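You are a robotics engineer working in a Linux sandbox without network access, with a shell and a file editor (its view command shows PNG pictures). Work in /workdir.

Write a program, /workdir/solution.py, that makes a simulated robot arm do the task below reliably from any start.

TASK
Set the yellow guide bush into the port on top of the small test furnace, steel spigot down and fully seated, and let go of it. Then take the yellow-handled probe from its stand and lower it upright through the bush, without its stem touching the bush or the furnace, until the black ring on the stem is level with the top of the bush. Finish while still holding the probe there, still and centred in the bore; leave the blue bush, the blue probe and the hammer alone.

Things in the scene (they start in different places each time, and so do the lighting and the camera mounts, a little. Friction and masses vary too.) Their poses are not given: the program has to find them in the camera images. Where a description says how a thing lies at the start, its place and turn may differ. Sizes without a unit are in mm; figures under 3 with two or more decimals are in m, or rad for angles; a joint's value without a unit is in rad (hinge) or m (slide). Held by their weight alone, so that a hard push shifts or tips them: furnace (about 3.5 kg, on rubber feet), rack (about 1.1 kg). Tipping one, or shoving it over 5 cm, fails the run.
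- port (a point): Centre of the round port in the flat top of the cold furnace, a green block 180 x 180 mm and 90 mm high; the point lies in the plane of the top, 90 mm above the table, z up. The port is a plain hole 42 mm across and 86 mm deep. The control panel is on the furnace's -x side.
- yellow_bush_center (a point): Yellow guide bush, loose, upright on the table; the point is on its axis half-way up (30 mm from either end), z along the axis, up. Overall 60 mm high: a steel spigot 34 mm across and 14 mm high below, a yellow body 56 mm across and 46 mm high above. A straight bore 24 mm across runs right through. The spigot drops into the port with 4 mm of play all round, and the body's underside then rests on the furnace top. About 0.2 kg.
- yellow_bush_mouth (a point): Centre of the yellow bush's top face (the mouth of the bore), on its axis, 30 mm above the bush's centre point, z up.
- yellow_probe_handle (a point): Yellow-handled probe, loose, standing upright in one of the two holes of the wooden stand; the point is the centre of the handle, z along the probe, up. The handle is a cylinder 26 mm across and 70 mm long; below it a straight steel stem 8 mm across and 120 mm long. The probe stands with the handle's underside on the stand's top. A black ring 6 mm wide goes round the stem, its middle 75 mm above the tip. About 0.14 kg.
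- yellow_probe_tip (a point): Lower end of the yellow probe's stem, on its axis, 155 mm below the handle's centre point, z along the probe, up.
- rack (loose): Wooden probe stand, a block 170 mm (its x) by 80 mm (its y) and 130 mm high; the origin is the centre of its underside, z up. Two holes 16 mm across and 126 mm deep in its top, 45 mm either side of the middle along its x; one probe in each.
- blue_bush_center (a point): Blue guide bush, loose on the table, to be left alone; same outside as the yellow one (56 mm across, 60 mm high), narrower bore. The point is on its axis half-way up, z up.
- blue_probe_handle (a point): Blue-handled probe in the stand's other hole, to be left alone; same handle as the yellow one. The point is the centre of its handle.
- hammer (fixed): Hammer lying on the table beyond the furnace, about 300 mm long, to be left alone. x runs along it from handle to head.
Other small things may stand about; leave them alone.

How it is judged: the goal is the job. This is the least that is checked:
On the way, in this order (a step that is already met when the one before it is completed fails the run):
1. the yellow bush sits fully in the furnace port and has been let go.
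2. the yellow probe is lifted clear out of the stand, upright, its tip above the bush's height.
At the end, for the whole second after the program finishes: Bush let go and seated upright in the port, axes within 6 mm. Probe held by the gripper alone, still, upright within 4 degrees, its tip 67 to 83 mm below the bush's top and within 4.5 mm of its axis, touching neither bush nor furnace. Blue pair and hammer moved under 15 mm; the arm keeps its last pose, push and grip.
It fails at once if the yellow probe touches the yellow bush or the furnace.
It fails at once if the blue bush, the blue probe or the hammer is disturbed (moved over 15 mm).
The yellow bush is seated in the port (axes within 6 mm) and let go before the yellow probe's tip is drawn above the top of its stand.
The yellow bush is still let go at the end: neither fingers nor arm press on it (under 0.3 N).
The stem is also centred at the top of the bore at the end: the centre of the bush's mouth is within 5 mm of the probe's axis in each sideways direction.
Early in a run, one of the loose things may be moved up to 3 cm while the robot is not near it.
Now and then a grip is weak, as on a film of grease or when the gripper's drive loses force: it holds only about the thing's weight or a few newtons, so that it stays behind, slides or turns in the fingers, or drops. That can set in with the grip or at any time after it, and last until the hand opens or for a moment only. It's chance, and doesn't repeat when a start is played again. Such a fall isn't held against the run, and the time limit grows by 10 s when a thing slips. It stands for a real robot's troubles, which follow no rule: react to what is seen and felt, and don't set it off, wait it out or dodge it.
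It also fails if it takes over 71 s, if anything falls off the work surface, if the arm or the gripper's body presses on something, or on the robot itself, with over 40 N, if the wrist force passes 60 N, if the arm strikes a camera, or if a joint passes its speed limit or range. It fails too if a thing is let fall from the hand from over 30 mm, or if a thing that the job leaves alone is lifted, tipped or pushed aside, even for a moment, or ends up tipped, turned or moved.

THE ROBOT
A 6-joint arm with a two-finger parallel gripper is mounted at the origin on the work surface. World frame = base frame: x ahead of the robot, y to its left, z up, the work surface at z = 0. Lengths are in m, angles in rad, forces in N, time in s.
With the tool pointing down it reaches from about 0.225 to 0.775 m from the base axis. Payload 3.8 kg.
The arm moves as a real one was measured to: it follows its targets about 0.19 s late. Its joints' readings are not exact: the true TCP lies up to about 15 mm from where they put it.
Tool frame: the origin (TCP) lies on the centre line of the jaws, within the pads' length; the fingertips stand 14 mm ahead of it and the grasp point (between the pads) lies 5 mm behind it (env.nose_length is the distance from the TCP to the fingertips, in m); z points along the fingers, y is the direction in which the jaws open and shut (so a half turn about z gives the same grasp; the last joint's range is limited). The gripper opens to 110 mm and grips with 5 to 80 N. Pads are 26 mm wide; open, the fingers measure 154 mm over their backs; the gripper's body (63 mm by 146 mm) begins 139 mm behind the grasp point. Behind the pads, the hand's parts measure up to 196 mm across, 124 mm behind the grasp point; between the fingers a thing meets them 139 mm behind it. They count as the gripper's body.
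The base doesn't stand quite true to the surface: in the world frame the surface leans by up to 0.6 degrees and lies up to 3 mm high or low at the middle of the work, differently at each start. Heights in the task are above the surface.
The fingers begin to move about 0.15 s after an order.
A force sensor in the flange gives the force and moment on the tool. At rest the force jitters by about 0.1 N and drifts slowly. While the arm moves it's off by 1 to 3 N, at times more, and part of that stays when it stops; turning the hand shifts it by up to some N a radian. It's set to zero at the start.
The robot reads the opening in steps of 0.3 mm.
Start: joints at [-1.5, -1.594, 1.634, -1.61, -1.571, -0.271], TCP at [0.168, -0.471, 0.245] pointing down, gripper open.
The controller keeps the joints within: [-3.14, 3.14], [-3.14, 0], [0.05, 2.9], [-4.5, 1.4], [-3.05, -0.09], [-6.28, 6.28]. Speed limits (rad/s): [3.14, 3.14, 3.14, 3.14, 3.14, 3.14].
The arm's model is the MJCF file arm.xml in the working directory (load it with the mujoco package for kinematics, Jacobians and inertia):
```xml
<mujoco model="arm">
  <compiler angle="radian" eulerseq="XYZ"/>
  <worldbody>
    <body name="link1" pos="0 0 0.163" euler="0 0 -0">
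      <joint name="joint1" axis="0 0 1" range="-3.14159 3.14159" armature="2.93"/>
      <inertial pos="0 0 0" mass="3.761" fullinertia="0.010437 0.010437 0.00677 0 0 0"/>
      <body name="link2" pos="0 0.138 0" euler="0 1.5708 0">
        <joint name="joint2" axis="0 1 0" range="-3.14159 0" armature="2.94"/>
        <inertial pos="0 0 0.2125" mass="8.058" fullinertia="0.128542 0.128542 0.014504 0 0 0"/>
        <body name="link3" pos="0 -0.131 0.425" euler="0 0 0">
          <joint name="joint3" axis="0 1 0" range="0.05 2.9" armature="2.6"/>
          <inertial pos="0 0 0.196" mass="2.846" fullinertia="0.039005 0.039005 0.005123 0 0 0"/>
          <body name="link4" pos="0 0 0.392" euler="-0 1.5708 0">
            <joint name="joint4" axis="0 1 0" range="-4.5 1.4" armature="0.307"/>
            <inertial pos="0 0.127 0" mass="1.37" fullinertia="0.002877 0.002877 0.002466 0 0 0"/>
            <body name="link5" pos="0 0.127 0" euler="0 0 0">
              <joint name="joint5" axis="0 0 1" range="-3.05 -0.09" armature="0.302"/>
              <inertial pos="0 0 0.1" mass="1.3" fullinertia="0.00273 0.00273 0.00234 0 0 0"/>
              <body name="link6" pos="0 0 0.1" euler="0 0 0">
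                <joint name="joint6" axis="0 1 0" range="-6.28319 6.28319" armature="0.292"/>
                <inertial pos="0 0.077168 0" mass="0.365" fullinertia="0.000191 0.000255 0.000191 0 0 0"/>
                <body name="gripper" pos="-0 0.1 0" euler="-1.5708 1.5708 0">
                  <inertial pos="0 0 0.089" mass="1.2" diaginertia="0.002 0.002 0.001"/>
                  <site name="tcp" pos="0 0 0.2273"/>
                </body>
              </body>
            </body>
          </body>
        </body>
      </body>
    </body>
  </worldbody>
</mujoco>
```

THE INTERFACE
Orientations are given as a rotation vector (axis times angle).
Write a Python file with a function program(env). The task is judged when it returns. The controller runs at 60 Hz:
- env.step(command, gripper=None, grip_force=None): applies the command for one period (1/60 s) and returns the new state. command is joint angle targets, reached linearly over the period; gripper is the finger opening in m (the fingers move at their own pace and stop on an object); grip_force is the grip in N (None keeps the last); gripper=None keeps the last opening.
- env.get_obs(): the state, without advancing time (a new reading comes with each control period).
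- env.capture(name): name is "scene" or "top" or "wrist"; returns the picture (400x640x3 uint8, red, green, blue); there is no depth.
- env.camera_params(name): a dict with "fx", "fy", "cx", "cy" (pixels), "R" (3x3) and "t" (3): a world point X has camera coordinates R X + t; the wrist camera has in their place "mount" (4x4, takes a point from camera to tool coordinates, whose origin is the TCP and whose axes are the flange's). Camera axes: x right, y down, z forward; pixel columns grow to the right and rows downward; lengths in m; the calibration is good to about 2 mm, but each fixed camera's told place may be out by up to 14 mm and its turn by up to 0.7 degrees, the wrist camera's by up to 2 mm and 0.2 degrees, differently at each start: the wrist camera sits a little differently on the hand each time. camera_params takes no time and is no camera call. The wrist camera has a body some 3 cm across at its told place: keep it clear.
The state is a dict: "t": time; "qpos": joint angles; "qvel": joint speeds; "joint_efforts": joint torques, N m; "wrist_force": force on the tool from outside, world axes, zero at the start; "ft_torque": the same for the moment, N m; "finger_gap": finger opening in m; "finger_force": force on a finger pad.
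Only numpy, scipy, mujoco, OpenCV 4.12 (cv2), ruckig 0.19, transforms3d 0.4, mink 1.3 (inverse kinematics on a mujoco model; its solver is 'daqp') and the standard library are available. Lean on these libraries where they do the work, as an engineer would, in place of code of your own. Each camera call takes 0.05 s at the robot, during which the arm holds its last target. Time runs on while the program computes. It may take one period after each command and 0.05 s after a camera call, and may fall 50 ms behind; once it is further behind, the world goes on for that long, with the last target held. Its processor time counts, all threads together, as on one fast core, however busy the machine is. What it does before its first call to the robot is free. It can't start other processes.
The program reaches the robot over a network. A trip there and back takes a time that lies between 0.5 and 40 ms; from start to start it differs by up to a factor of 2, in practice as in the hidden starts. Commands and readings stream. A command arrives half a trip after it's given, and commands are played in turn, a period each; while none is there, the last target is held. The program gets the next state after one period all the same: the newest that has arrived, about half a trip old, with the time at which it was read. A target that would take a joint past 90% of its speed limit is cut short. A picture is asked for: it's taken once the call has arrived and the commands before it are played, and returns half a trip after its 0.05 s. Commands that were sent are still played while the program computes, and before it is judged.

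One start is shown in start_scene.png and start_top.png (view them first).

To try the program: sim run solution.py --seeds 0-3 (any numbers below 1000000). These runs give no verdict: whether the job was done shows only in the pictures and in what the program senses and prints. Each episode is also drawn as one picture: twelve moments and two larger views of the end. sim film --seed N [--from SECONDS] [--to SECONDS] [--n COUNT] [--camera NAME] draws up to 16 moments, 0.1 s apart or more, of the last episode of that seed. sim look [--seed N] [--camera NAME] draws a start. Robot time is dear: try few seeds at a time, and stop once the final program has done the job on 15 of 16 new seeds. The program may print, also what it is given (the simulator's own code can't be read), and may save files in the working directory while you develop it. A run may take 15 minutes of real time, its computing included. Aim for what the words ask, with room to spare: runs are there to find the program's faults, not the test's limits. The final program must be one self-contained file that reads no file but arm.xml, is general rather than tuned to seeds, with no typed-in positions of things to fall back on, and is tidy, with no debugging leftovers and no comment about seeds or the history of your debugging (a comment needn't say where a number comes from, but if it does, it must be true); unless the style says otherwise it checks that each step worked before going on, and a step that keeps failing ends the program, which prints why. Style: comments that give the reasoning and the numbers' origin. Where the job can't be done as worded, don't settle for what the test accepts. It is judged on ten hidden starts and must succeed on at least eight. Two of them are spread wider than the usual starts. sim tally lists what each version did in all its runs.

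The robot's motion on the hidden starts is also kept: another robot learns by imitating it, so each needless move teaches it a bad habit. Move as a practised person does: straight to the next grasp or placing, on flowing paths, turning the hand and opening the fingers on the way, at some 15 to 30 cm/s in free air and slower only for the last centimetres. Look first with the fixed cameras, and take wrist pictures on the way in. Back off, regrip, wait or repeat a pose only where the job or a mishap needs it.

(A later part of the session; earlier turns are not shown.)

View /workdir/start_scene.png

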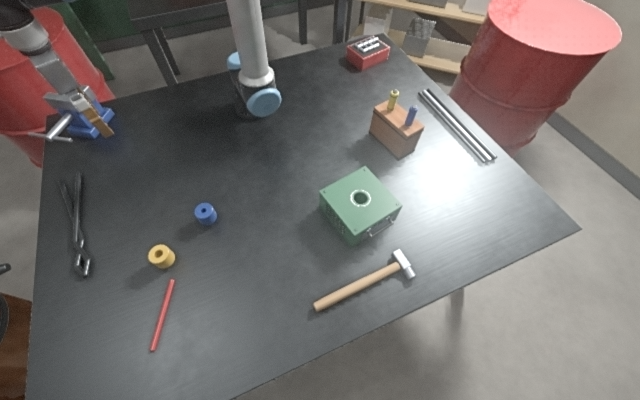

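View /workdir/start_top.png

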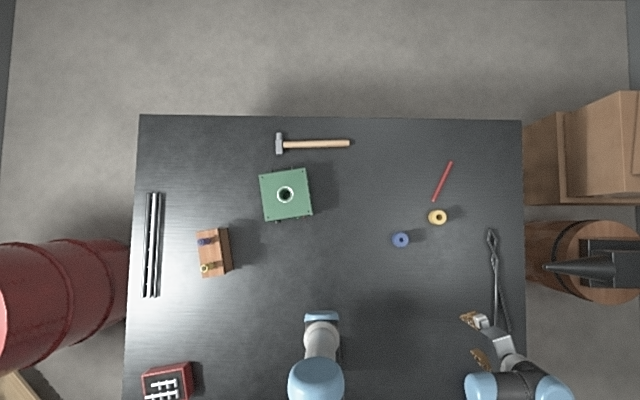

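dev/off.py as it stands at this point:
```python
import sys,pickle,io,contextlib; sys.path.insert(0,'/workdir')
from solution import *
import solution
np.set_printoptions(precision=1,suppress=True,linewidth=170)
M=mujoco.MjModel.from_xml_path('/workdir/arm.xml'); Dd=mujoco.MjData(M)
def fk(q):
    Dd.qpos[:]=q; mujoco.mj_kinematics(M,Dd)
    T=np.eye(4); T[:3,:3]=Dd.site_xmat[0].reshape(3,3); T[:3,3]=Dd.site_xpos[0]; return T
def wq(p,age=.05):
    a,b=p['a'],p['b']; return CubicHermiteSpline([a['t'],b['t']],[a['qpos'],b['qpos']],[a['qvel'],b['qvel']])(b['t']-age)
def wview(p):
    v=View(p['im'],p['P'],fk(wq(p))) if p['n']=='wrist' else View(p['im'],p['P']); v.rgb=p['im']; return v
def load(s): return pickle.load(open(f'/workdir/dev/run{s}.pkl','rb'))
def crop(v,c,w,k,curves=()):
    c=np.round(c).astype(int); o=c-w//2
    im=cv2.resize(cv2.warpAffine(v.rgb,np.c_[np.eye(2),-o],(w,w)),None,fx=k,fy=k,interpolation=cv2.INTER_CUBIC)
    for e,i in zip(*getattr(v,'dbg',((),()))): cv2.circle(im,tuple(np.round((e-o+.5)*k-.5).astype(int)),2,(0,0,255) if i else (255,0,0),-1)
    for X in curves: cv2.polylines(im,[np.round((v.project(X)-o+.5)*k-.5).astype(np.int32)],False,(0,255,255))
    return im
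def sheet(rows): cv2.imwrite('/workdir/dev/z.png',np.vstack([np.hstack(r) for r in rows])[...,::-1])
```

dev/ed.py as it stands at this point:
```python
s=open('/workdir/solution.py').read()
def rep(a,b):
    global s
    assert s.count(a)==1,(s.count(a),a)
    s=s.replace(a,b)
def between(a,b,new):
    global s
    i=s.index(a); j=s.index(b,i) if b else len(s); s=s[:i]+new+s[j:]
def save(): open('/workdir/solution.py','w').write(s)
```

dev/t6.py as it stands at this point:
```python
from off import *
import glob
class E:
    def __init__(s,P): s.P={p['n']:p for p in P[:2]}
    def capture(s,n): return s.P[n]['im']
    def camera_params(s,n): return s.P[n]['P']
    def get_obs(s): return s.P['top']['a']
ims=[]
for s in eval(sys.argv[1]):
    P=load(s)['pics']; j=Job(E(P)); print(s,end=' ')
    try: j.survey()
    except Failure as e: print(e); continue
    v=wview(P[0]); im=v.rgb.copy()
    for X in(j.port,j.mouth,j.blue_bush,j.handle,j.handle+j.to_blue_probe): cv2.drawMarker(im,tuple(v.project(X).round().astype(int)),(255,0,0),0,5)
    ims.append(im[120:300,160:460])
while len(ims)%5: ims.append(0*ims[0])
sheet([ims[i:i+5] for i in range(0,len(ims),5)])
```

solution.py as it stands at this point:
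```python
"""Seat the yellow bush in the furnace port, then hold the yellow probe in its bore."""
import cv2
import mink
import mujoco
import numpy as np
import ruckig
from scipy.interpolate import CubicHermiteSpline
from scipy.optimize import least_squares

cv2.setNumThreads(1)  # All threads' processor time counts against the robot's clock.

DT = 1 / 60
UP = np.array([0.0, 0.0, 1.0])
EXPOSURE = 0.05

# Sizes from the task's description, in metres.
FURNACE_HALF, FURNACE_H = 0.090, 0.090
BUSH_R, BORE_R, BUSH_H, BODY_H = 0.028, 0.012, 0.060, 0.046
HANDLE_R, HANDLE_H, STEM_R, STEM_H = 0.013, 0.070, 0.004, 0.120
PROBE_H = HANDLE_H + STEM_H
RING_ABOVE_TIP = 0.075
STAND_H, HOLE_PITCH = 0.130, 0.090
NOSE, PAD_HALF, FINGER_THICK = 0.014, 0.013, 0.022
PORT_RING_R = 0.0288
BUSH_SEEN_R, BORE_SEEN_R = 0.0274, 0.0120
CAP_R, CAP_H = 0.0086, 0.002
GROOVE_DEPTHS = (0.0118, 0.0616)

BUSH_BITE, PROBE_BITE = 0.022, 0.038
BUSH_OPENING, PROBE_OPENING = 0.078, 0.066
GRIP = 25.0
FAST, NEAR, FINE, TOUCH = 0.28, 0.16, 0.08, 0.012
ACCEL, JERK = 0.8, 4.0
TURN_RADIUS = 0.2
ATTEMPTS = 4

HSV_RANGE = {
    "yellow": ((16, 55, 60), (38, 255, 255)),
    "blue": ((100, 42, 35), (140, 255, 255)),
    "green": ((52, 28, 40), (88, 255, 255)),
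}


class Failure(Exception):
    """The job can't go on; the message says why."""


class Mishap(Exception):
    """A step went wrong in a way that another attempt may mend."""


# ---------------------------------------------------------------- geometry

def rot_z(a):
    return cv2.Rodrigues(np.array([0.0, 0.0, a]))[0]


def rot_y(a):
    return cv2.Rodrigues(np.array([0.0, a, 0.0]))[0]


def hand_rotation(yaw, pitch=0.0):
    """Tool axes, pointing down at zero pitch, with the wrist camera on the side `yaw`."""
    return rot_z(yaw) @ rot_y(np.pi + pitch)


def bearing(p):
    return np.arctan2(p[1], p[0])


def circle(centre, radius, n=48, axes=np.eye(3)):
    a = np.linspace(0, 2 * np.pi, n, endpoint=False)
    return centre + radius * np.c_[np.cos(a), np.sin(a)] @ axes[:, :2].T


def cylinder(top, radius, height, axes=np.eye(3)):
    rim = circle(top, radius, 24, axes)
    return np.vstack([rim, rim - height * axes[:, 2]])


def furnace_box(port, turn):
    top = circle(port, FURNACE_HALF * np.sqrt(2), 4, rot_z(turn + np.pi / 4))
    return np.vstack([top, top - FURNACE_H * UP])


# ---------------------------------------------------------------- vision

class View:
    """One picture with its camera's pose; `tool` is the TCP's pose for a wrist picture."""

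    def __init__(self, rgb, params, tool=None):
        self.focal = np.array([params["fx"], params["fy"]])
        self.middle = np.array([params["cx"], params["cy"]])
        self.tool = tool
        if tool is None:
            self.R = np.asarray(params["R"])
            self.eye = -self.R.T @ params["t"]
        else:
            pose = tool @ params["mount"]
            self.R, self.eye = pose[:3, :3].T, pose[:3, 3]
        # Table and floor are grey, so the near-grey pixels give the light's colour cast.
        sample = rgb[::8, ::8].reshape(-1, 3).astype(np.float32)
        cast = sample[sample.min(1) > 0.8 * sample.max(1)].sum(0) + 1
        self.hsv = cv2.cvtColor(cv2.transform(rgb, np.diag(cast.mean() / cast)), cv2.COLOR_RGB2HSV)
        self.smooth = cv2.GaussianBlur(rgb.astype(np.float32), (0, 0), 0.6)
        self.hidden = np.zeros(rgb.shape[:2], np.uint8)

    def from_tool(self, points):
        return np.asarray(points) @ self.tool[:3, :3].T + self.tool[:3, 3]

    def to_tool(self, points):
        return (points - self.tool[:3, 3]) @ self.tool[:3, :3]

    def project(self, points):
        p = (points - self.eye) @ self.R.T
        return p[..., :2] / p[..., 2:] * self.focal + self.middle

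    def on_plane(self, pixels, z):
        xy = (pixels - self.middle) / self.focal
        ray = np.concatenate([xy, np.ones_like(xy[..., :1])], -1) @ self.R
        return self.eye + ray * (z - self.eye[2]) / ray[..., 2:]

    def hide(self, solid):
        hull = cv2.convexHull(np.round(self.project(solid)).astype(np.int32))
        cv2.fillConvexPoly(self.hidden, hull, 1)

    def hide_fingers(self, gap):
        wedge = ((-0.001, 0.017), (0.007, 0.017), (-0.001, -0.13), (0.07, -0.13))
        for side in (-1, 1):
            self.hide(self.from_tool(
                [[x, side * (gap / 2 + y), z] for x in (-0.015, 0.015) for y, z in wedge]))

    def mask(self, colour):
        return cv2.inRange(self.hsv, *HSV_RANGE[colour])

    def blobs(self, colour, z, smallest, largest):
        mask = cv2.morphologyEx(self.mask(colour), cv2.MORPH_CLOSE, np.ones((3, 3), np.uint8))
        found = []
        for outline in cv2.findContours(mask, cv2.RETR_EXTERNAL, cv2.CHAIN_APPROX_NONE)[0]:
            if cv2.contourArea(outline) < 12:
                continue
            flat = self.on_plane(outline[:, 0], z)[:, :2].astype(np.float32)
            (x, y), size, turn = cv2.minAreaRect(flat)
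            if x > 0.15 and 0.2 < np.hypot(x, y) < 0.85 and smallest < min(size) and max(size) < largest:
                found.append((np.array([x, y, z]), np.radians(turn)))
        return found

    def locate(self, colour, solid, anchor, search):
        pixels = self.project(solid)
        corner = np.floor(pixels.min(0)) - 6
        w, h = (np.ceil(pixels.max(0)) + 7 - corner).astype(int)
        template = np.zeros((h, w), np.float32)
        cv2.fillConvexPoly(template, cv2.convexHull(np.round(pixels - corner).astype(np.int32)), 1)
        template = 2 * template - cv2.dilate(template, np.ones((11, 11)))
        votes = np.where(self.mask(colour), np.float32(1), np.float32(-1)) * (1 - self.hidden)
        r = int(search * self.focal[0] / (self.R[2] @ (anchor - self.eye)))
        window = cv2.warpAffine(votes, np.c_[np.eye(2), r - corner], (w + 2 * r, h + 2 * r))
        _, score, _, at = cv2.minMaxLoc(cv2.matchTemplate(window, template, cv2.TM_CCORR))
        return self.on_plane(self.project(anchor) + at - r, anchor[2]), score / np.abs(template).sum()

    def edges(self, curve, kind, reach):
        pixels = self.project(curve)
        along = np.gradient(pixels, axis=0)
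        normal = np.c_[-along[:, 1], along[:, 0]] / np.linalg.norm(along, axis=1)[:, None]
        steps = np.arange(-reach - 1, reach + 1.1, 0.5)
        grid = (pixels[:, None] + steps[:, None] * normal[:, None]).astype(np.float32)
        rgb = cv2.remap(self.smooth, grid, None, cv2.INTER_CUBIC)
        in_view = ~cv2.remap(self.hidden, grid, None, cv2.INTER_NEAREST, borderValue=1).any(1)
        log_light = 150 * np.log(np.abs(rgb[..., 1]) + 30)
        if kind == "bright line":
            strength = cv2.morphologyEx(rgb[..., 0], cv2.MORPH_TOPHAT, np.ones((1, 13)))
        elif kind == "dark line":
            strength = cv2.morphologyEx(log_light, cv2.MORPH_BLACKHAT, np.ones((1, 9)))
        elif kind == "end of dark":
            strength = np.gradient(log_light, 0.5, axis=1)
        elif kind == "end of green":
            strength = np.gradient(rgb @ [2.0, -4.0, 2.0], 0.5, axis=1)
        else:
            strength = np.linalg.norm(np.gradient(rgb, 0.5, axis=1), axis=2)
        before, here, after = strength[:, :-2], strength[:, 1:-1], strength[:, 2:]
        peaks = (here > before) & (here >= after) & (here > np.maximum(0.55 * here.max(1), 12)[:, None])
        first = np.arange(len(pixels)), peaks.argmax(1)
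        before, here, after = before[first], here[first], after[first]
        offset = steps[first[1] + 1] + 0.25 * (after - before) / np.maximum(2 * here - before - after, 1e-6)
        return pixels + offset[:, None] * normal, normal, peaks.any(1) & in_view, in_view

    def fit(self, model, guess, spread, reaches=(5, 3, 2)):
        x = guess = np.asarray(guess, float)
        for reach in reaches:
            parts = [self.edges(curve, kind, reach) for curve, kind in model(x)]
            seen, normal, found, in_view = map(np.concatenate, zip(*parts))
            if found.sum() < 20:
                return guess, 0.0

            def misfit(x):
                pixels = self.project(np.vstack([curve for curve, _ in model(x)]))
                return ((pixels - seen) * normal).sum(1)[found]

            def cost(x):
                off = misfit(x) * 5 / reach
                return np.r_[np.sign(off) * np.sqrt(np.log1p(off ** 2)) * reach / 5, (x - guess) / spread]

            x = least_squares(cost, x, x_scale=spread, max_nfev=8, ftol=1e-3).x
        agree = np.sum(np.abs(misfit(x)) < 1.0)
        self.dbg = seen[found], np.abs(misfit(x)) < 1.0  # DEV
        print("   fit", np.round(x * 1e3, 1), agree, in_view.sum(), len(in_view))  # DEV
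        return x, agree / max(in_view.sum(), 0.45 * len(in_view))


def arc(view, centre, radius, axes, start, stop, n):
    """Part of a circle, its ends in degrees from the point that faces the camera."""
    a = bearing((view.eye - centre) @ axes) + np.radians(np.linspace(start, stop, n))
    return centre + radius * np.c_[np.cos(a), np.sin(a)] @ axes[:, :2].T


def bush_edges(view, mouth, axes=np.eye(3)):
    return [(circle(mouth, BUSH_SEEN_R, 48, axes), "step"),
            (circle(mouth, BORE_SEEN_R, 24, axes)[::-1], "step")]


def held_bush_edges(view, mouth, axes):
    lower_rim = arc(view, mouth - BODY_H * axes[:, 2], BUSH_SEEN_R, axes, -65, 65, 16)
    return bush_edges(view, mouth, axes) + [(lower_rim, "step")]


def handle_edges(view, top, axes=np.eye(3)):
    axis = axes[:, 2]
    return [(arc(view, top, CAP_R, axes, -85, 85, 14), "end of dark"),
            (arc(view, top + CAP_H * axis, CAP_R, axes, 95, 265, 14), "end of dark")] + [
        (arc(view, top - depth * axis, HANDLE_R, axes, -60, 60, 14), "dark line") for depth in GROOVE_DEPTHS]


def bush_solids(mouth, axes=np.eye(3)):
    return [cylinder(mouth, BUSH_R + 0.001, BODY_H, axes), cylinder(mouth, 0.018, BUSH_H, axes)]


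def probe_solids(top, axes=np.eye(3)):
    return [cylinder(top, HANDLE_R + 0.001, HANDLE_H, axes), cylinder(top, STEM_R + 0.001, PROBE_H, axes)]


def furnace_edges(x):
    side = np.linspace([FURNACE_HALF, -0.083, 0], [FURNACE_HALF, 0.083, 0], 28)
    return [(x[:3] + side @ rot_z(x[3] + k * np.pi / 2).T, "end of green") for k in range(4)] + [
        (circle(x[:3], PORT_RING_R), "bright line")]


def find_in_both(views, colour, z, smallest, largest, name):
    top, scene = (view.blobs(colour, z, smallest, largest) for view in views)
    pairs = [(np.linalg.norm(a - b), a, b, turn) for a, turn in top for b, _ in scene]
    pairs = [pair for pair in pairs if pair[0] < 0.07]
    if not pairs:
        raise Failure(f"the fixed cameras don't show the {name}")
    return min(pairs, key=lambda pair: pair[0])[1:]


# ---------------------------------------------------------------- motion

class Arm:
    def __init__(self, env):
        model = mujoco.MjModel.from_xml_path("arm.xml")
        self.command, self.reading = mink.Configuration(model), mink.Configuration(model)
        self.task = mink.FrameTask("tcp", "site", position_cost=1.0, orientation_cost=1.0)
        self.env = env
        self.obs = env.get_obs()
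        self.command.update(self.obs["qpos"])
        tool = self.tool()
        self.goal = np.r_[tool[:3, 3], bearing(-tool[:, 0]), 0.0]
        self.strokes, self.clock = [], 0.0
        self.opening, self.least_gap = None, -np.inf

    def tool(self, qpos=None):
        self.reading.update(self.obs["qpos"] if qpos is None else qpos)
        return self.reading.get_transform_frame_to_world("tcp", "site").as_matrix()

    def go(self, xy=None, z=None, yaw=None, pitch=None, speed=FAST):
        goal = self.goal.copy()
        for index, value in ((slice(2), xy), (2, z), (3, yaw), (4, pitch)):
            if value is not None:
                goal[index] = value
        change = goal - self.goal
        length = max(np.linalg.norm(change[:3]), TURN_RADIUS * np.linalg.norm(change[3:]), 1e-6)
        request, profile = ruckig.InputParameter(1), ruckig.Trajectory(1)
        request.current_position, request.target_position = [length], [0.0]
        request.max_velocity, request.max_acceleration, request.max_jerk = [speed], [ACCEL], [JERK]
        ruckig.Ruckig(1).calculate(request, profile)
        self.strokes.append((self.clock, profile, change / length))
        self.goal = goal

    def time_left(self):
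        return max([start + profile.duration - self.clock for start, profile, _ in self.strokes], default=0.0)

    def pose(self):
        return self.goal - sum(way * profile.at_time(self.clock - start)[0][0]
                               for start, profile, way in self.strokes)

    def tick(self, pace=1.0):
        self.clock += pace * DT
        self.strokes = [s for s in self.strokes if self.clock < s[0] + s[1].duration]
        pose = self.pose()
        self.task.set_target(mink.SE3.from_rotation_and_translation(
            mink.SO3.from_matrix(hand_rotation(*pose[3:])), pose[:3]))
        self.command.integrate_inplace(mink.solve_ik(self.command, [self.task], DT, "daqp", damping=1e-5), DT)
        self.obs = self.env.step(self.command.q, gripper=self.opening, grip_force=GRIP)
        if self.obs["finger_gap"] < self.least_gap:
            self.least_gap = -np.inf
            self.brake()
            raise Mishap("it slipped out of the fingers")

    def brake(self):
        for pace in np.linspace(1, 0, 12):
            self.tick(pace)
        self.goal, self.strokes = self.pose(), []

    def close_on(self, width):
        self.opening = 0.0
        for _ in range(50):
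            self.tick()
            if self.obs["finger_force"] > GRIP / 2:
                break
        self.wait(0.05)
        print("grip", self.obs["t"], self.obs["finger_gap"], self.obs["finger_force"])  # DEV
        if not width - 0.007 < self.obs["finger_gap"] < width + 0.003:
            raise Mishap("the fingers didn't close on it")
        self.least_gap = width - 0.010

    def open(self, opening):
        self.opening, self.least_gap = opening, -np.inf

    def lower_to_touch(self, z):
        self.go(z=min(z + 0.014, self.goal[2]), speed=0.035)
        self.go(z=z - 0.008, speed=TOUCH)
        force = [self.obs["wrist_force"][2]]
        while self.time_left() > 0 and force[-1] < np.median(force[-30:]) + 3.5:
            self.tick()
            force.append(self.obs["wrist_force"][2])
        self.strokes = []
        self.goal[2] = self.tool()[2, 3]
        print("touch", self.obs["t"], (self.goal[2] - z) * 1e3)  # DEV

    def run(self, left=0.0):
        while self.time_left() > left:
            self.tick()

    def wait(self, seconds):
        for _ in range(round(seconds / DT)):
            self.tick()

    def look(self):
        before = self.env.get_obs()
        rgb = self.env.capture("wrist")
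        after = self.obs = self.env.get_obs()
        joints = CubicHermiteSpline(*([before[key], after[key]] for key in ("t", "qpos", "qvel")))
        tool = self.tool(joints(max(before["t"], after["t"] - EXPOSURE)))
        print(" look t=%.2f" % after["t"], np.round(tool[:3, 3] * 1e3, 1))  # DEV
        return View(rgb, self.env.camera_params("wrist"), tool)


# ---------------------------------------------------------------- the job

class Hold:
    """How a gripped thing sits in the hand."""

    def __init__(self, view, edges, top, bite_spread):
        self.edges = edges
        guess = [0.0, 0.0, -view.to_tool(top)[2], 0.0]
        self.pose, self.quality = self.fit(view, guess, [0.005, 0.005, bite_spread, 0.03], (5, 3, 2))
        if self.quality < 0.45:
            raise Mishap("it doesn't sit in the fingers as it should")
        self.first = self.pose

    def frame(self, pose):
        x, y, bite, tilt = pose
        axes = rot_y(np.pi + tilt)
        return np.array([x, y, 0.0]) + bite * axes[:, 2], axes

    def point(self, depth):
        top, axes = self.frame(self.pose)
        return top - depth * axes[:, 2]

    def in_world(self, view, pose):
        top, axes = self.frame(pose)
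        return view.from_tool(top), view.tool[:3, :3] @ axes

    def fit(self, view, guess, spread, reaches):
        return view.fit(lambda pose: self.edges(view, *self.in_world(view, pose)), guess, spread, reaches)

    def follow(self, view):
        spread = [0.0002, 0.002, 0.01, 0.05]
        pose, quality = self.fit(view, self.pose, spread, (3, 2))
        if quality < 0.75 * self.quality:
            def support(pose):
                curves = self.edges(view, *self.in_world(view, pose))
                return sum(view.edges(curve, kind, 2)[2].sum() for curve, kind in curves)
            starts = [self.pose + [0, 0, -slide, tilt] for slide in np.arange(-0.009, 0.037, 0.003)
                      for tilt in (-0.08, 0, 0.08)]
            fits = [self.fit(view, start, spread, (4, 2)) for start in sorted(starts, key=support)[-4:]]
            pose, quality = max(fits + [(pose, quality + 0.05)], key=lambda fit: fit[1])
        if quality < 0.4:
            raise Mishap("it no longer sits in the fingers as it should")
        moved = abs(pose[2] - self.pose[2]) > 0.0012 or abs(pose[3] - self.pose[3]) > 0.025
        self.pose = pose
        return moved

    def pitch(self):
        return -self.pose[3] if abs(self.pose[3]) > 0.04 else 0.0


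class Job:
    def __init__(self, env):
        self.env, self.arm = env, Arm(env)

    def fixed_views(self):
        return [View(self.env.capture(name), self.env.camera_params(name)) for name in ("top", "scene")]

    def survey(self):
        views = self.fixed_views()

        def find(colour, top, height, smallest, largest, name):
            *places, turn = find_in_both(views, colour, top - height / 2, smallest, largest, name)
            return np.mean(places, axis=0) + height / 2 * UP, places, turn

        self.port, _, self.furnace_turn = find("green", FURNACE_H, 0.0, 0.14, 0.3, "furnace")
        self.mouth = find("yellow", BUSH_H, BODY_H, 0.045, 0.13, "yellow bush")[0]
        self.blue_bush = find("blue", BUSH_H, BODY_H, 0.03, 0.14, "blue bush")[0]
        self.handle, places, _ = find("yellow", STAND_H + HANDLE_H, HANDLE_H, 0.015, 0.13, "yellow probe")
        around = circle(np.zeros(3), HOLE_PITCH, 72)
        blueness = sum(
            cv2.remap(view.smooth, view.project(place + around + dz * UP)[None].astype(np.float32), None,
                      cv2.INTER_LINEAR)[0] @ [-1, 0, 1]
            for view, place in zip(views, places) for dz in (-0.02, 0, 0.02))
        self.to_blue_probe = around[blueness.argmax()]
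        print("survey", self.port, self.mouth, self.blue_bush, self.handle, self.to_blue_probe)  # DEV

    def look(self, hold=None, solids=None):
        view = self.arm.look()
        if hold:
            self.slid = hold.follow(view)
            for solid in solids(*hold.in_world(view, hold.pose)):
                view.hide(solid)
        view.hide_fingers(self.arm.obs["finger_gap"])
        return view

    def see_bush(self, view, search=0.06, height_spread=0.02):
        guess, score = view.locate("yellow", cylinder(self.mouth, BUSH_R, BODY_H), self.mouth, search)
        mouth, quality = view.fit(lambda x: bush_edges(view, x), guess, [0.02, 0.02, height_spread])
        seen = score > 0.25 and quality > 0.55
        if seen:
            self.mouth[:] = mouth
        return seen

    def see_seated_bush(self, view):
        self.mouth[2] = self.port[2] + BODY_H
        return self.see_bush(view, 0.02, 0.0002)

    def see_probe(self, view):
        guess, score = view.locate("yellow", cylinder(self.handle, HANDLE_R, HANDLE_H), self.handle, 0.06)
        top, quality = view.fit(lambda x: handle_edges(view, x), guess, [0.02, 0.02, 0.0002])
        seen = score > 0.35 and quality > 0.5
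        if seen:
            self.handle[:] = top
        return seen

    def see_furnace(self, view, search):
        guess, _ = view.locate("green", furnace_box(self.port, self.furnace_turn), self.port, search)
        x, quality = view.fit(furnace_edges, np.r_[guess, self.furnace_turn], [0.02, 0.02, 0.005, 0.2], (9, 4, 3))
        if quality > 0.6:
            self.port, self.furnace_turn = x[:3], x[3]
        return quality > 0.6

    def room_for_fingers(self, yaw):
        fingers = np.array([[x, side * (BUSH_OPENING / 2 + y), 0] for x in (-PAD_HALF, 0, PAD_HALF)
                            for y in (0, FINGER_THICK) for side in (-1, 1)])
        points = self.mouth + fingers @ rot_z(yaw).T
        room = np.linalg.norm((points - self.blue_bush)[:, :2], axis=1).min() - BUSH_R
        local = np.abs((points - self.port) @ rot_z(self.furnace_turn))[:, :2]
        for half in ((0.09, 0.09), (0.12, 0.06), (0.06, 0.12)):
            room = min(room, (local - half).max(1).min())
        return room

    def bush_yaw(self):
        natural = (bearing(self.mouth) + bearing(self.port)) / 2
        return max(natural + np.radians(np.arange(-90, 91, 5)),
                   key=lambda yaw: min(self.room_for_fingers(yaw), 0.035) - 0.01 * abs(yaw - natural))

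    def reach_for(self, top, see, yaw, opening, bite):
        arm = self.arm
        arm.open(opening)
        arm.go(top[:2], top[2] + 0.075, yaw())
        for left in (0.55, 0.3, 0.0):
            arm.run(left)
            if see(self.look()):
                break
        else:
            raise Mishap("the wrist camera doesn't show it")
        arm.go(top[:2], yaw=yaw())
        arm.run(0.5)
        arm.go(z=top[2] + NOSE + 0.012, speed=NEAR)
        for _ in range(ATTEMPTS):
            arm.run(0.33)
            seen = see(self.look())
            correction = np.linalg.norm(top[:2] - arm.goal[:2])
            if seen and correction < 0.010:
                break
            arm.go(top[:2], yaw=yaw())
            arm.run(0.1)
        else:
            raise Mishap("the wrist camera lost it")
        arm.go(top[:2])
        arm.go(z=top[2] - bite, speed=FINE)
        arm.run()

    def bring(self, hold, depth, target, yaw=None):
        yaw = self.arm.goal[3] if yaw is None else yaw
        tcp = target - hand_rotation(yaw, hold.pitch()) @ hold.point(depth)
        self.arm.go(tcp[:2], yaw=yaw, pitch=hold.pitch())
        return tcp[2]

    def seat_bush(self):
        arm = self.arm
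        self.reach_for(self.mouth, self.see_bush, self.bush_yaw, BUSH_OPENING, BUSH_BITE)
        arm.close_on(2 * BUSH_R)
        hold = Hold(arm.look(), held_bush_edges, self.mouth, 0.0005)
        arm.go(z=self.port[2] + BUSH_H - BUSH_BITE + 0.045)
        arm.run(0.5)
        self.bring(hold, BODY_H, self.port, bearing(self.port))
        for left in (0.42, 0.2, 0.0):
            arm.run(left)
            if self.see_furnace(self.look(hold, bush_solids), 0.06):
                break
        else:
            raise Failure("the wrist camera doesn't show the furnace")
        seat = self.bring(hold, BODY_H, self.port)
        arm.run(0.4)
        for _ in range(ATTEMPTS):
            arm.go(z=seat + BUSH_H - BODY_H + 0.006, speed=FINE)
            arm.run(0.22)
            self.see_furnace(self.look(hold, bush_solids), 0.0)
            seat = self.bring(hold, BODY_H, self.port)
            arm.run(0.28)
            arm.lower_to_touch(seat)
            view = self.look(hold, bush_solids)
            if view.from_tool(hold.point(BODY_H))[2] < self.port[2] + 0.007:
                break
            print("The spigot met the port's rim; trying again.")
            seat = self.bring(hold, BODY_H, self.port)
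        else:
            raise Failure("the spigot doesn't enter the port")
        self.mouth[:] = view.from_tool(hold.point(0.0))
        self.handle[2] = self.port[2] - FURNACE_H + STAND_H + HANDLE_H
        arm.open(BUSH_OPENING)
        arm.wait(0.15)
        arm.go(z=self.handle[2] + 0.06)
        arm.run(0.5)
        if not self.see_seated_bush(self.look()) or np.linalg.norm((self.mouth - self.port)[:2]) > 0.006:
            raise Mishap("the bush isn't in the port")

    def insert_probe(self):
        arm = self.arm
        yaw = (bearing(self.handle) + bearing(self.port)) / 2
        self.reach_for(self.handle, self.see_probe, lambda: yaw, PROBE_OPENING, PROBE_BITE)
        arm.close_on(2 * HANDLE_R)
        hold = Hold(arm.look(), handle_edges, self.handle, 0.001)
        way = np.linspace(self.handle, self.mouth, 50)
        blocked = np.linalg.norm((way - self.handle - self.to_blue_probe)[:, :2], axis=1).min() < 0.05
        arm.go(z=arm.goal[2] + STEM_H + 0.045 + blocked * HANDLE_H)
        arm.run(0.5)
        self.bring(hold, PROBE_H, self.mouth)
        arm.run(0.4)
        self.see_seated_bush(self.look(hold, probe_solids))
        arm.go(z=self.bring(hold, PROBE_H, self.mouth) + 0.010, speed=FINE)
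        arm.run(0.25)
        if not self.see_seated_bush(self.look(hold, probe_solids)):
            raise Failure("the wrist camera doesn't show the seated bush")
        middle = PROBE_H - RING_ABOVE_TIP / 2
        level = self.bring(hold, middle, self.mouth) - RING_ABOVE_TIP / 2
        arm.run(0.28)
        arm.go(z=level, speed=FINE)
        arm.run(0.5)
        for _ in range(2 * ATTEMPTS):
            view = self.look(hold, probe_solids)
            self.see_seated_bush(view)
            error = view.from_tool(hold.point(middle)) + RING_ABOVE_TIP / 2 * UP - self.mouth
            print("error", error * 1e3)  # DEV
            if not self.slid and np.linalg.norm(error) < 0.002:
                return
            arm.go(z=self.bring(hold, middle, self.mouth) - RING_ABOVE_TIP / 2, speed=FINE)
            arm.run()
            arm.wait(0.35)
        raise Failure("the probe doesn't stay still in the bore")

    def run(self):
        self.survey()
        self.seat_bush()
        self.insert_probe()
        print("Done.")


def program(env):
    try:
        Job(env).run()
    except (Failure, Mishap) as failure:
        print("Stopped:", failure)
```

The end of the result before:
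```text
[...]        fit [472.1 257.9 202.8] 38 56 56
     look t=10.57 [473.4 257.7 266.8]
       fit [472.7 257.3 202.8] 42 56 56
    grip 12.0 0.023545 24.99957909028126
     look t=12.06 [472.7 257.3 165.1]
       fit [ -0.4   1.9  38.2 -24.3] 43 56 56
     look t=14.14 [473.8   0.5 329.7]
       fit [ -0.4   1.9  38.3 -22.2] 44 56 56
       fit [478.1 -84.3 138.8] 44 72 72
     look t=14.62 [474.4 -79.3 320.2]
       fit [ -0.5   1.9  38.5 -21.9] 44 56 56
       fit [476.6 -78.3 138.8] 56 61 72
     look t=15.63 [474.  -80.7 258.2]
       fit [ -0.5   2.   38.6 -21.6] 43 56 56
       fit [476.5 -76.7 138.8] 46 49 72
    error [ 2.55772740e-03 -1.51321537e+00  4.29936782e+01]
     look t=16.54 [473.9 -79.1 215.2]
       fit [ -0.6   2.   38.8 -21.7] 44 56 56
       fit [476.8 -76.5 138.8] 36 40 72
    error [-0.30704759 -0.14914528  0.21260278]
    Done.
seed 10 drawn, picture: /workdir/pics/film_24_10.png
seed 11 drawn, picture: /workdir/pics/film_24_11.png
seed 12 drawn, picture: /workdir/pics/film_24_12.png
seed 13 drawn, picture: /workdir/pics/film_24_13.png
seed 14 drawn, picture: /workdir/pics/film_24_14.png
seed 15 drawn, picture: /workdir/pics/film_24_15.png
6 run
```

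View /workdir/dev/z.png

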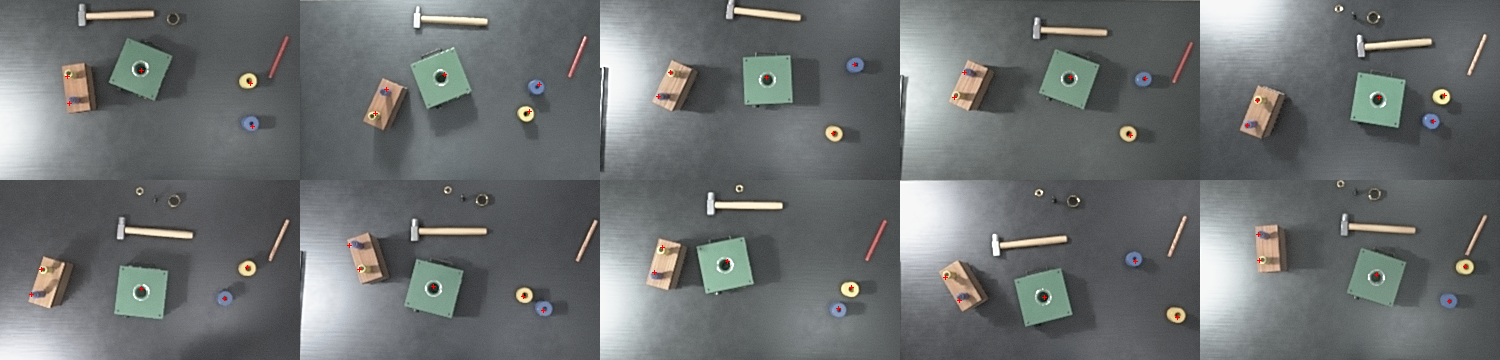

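```bash
cd /workdir; cat > dev/t7.py <<'E'
from off import *
rows=[]
for s,b,h in((11,(.426,-.354,.062),(.435,.451,.1987)),(15,(.39,-.402,.062),(.472,.258,.2028))):
    P=load(s)['pics']; row=[]
    for i in(2,3):
        v=wview(P[i]); b=np.array(b); g,sc=v.locate('yellow',cylinder(b,BUSH_R,BODY_H),b,.06); print(sc); v.fit(lambda x:bush_edges(v,x),g,.02); row.append(crop(v,v.project(g),90,4))
    for i in(9,10,11):
        v=wview(P[i]); h=np.array(h); g,sc=v.locate('yellow',cylinder(h,HANDLE_R,HANDLE_H),h,.06); print(sc); v.fit(lambda x:handle_edges(v,x),g,[.02,.02,.0002]); row.append(crop(v,v.project(g),90,4))
    rows.append(row)
row=[]
for p in load(2)['pics'][:2]:
    v=wview(p); row+=[cv2.resize(p['im'],(360,360)),cv2.resize(np.dstack([v.mask('yellow'),v.mask('yellow')|v.mask('green'),v.mask('blue')]),(360,360))]
rows.append(row+[row[0]*0]); sheet(rows)
for s in (11,12):
  L=load(s)['log']; F=np.array([o['wrist_force'] for _,_,o in L]); t=np.array([o['t'] for _,_,o in L]); i=F[:,2].argmax(); print(t[i],F[i-8:i+12,2])
E
python dev/t7.py
```

View /workdir/dev/z.png

```text
0.9360801
   fit [ 426.1 -349.8   60.3] 47 72 72
0.86683285
   fit [ 426.5 -354.9   62.4] 51 72 72
0.6488599
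   fit [432.5 454.  198.7] 21 56 56
0.5565878
   fit [434.5 450.9 198.7] 26 56 56
0.596599
   fit [435.6 451.1 198.7] 36 56 56
0.8315479
   fit [ 390.1 -400.1   63.1] 41 72 72
0.86640257
   fit [ 389.4 -403.9   61.5] 66 72 72
0.0
0.7638935
   fit [468.9 267.8 202.8] 16 56 56
0.695152
   fit [470.9 260.1 202.8] 24 56 56
7.4917 [-1.1 -1.  -1.1 -1.6  3.7 16.  17.3 18.7 18.9 16.5 13.5 10.9  8.8  6.5  5.5  1.2  0.8  0.9  1.1  1.1]
7.25 [-1.7 -1.7 -1.7 -1.3  1.4  7.6 16.6 18.  19.5 18.8 16.6 13.8 11.5  9.4  7.9  8.   2.   0.7  0.5  0.4]
```

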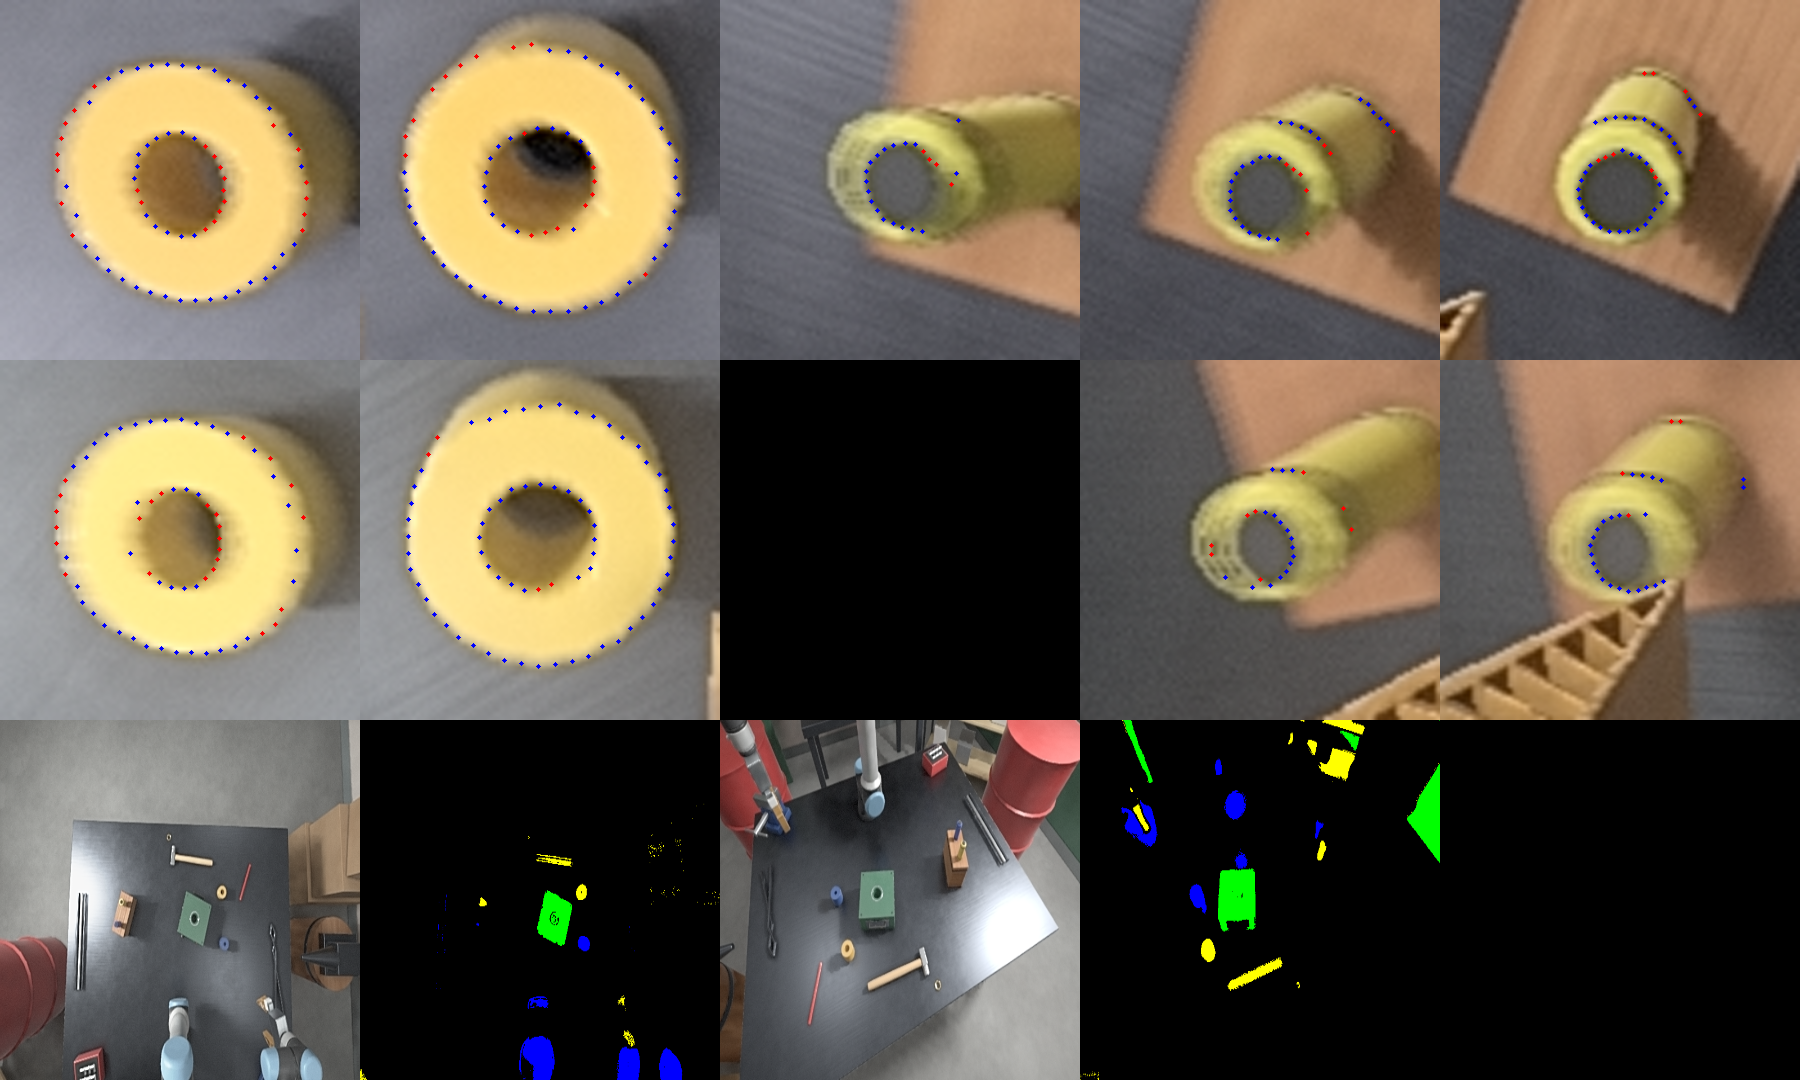

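```bash
cd /workdir/dev; python - <<'E'
from ed import *
between('    def blobs','    def locate','''    def plan(self, colour, z):
        grid = self.project(PLAN + z * UP).astype(np.float32)
        return cv2.remap(self.mask(colour) * (1 - self.hidden), grid, None, cv2.INTER_LINEAR) / np.float32(255)

''')
between('def find_in_both','# ---------------------------------------------------------------- motion','''def share(plan, inner, outer):
    n = round(outer / PLAN_CELL)
    distance = PLAN_CELL * np.hypot(*np.mgrid[-n:n + 1, -n:n + 1])
    ring = np.float32((inner <= distance) & (distance <= outer))
    return cv2.filter2D(plan, -1, ring / ring.sum())


def patch(view, colour, z, radius):
    plan = view.plan(colour, z)
    return share(plan, 0, radius) - share(plan, 1.3 * radius + 0.01, 1.3 * radius + 0.03)


def find_in_both(views, likeness, name):
    maps = [likeness(view) * IN_REACH for view in views]
    n = round(0.025 / PLAN_CELL)
    both = np.minimum(*[cv2.dilate(m, np.ones((2 * n + 1, 2 * n + 1))) for m in maps])
    print(name, both.max())  # DEV
    if both.max() < 0.4:
        raise Failure(f"the fixed cameras don't show the {name}")
    near = np.abs(PLAN - PLAN.reshape(-1, 3)[both.argmax()]).max(2) < 0.06
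    return [PLAN[near & (m > 0.9 * m[near].max())].mean(0) for m in maps]


''')
rep('''    "green"''','''    "wood": ((3, 50, 60), (17, 255, 255)),
    "green"''')
rep('(100, 42, 35)','(100, 45, 55)')
rep('''

class Failure''','''
PLAN_CELL = 0.005
PLAN = np.dstack(np.mgrid[0.15:0.85:PLAN_CELL, -0.7:0.7:PLAN_CELL, 0:1])
IN_REACH = np.abs(np.linalg.norm(PLAN, axis=2) - 0.52) < 0.3


class Failure''')
between('        def find(colour','        around =','''        places = find_in_both(views, lambda view: patch(view, "green", FURNACE_H, FURNACE_HALF), "furnace")
        self.port = np.mean(places, axis=0) + FURNACE_H * UP
        square = (views[0].plan("green", FURNACE_H) > 0.5) & (np.linalg.norm(PLAN - places[0], axis=2) < 0.15)
        self.furnace_turn = np.radians(cv2.minAreaRect(np.float32(PLAN[square][:, :2]))[2])

        def bush(colour):
            places = find_in_both(views, lambda view: patch(view, colour, BUSH_H - BODY_H / 2, BUSH_R),
                                  f"{colour} bush")
            for view, place in zip(views, places):
                view.hide(cylinder(place + BUSH_H * UP, 1.4 * BUSH_R, BUSH_H))
            return np.mean(places, axis=0) + BUSH_H * UP

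        self.blue_bush, self.mouth = bush("blue"), bush("yellow")

        middle = STAND_H + HANDLE_H / 2
        places = find_in_both(views, lambda view: patch(view, "yellow", middle, HANDLE_R)
                              * np.sqrt(np.abs(share(view.plan("wood", middle), 0.02, 0.05))), "yellow probe")
        self.handle = np.mean(places, axis=0) + (STAND_H + HANDLE_H) * UP
''')
rep('place + around + dz * UP','place + around + (middle + dz) * UP')
rep('self.blue_bush, self.mouth = bush("blue"), bush("yellow")','self.mouth, self.blue_bush = bush("yellow"), bush("blue")')
between('    def reach_for','    def bring','''    def glimpse_bush(self, view):
        place, score = view.locate("blue", cylinder(self.blue_bush, BUSH_R, BODY_H), self.blue_bush, 0.05)
        if score > 0.4:
            self.blue_bush = place
        place, score = view.locate("green", furnace_box(self.port, self.furnace_turn), self.port, 0.05)
        if score > 0.3:
            self.port = place
        place, score = view.locate("yellow", cylinder(self.mouth, BUSH_R, BODY_H), self.mouth, 0.06)
        if score > 0.4:
            self.mouth[:] = place
        return score > 0.4

    def glimpse_probe(self, view):
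        place, score = view.locate("yellow", cylinder(self.handle, HANDLE_R, HANDLE_H), self.handle, 0.06)
        if score > 0.4:
            self.handle[:] = place
        return score > 0.4

    def reach_for(self, top, glimpse, see, yaw, opening, bite):
        arm = self.arm
        arm.open(opening)
        arm.go(top[:2], top[2] + HOVER, yaw())
        for left in (0.5, 0.25, 0.0):
            arm.run(left)
            if glimpse(self.look()):
                break
        else:
            raise Mishap("the wrist camera doesn't show it")
        arm.go(top[:2], yaw=yaw())
        arm.run(0.45)
        arm.go(z=top[2] + NOSE + 0.012, speed=NEAR)
        for _ in range(ATTEMPTS):
            arm.run(0.3)
            seen = see(self.look())
            correction = np.linalg.norm(top[:2] - arm.goal[:2])
            if seen and correction < 0.016:
                break
            arm.go(top[:2], yaw=yaw())
            arm.wait(0.15)
            arm.run(0.1)
        else:
            raise Mishap("the wrist camera lost it")
        arm.go(top[:2])
        arm.run(0.4)
        arm.go(z=top[2] - bite, speed=FINE)
        arm.run()

''')
rep('self.mouth, self.see_bush,','self.mouth, self.glimpse_bush, self.see_bush,')
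rep('self.handle, self.see_probe,','self.handle, self.glimpse_probe, self.see_probe,')
rep('ATTEMPTS = 4','ATTEMPTS = 4\nHOVER = 0.085')
rep('0.08, 0.012','0.08, 0.008')
rep('z + 0.014, self.goal[2]), speed=0.035','z + 0.009, self.goal[2]), speed=0.035')
between('        arm.go(z=level, speed=FINE)','        for _ in range(2 *','''        arm.go(z=level, speed=FINE)
        arm.run(0.6)
        self.see_seated_bush(self.look(hold, probe_solids))
        arm.go(z=self.bring(hold, middle, self.mouth) - RING_ABOVE_TIP / 2, speed=FINE)
        arm.run()
        arm.wait(0.35)
''')
save()
E
cd ..; sed -i 's/precision=1/precision=3/' dev/off.py; python dev/t6.py "range(16)" | grep -v survey | paste - - - - | sed -E 's/(\.[0-9]{2})[0-9]+/\1/g'
```

View /workdir/dev/z.png

```text
0 furnace 0.87	yellow bush 0.96	blue bush 0.92	yellow probe 0.76
1 furnace 0.93	yellow bush 0.93	blue bush 0.99	yellow probe 0.63
2 furnace 0.90	yellow bush 0.97	blue bush 0.90	yellow probe 0.75
3 furnace 0.92	yellow bush 0.95	blue bush 0.99	yellow probe 0.73
4 furnace 0.88	yellow bush 0.91	blue bush 0.99	yellow probe 0.58
5 furnace 0.88	yellow bush 0.93	blue bush 0.93	yellow probe 0.75
6 furnace 0.90	yellow bush 0.96	blue bush 0.97	yellow probe 0.73
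7 furnace 0.87	yellow bush 0.95	blue bush 0.95	yellow probe 0.65
8 furnace 0.87	yellow bush 0.94	blue bush 0.94	yellow probe 0.66
9 furnace 0.85	yellow bush 0.91	blue bush 0.99	yellow probe 0.71
10 furnace 0.88	yellow bush 0.97	blue bush 0.93	yellow probe 0.70
11 furnace 0.89	yellow bush 0.95	blue bush 0.99	yellow probe 0.71
12 furnace 0.87	yellow bush 0.93	blue bush 0.99	yellow probe 0.69
13 furnace 0.90	yellow bush 0.96	blue bush 0.99	yellow probe 0.67
14 furnace 0.89	yellow bush 0.95	blue bush 0.95	yellow probe 0.72
15 furnace 0.88	yellow bush 0.91	blue bush 0.99	yellow probe 0.72
```

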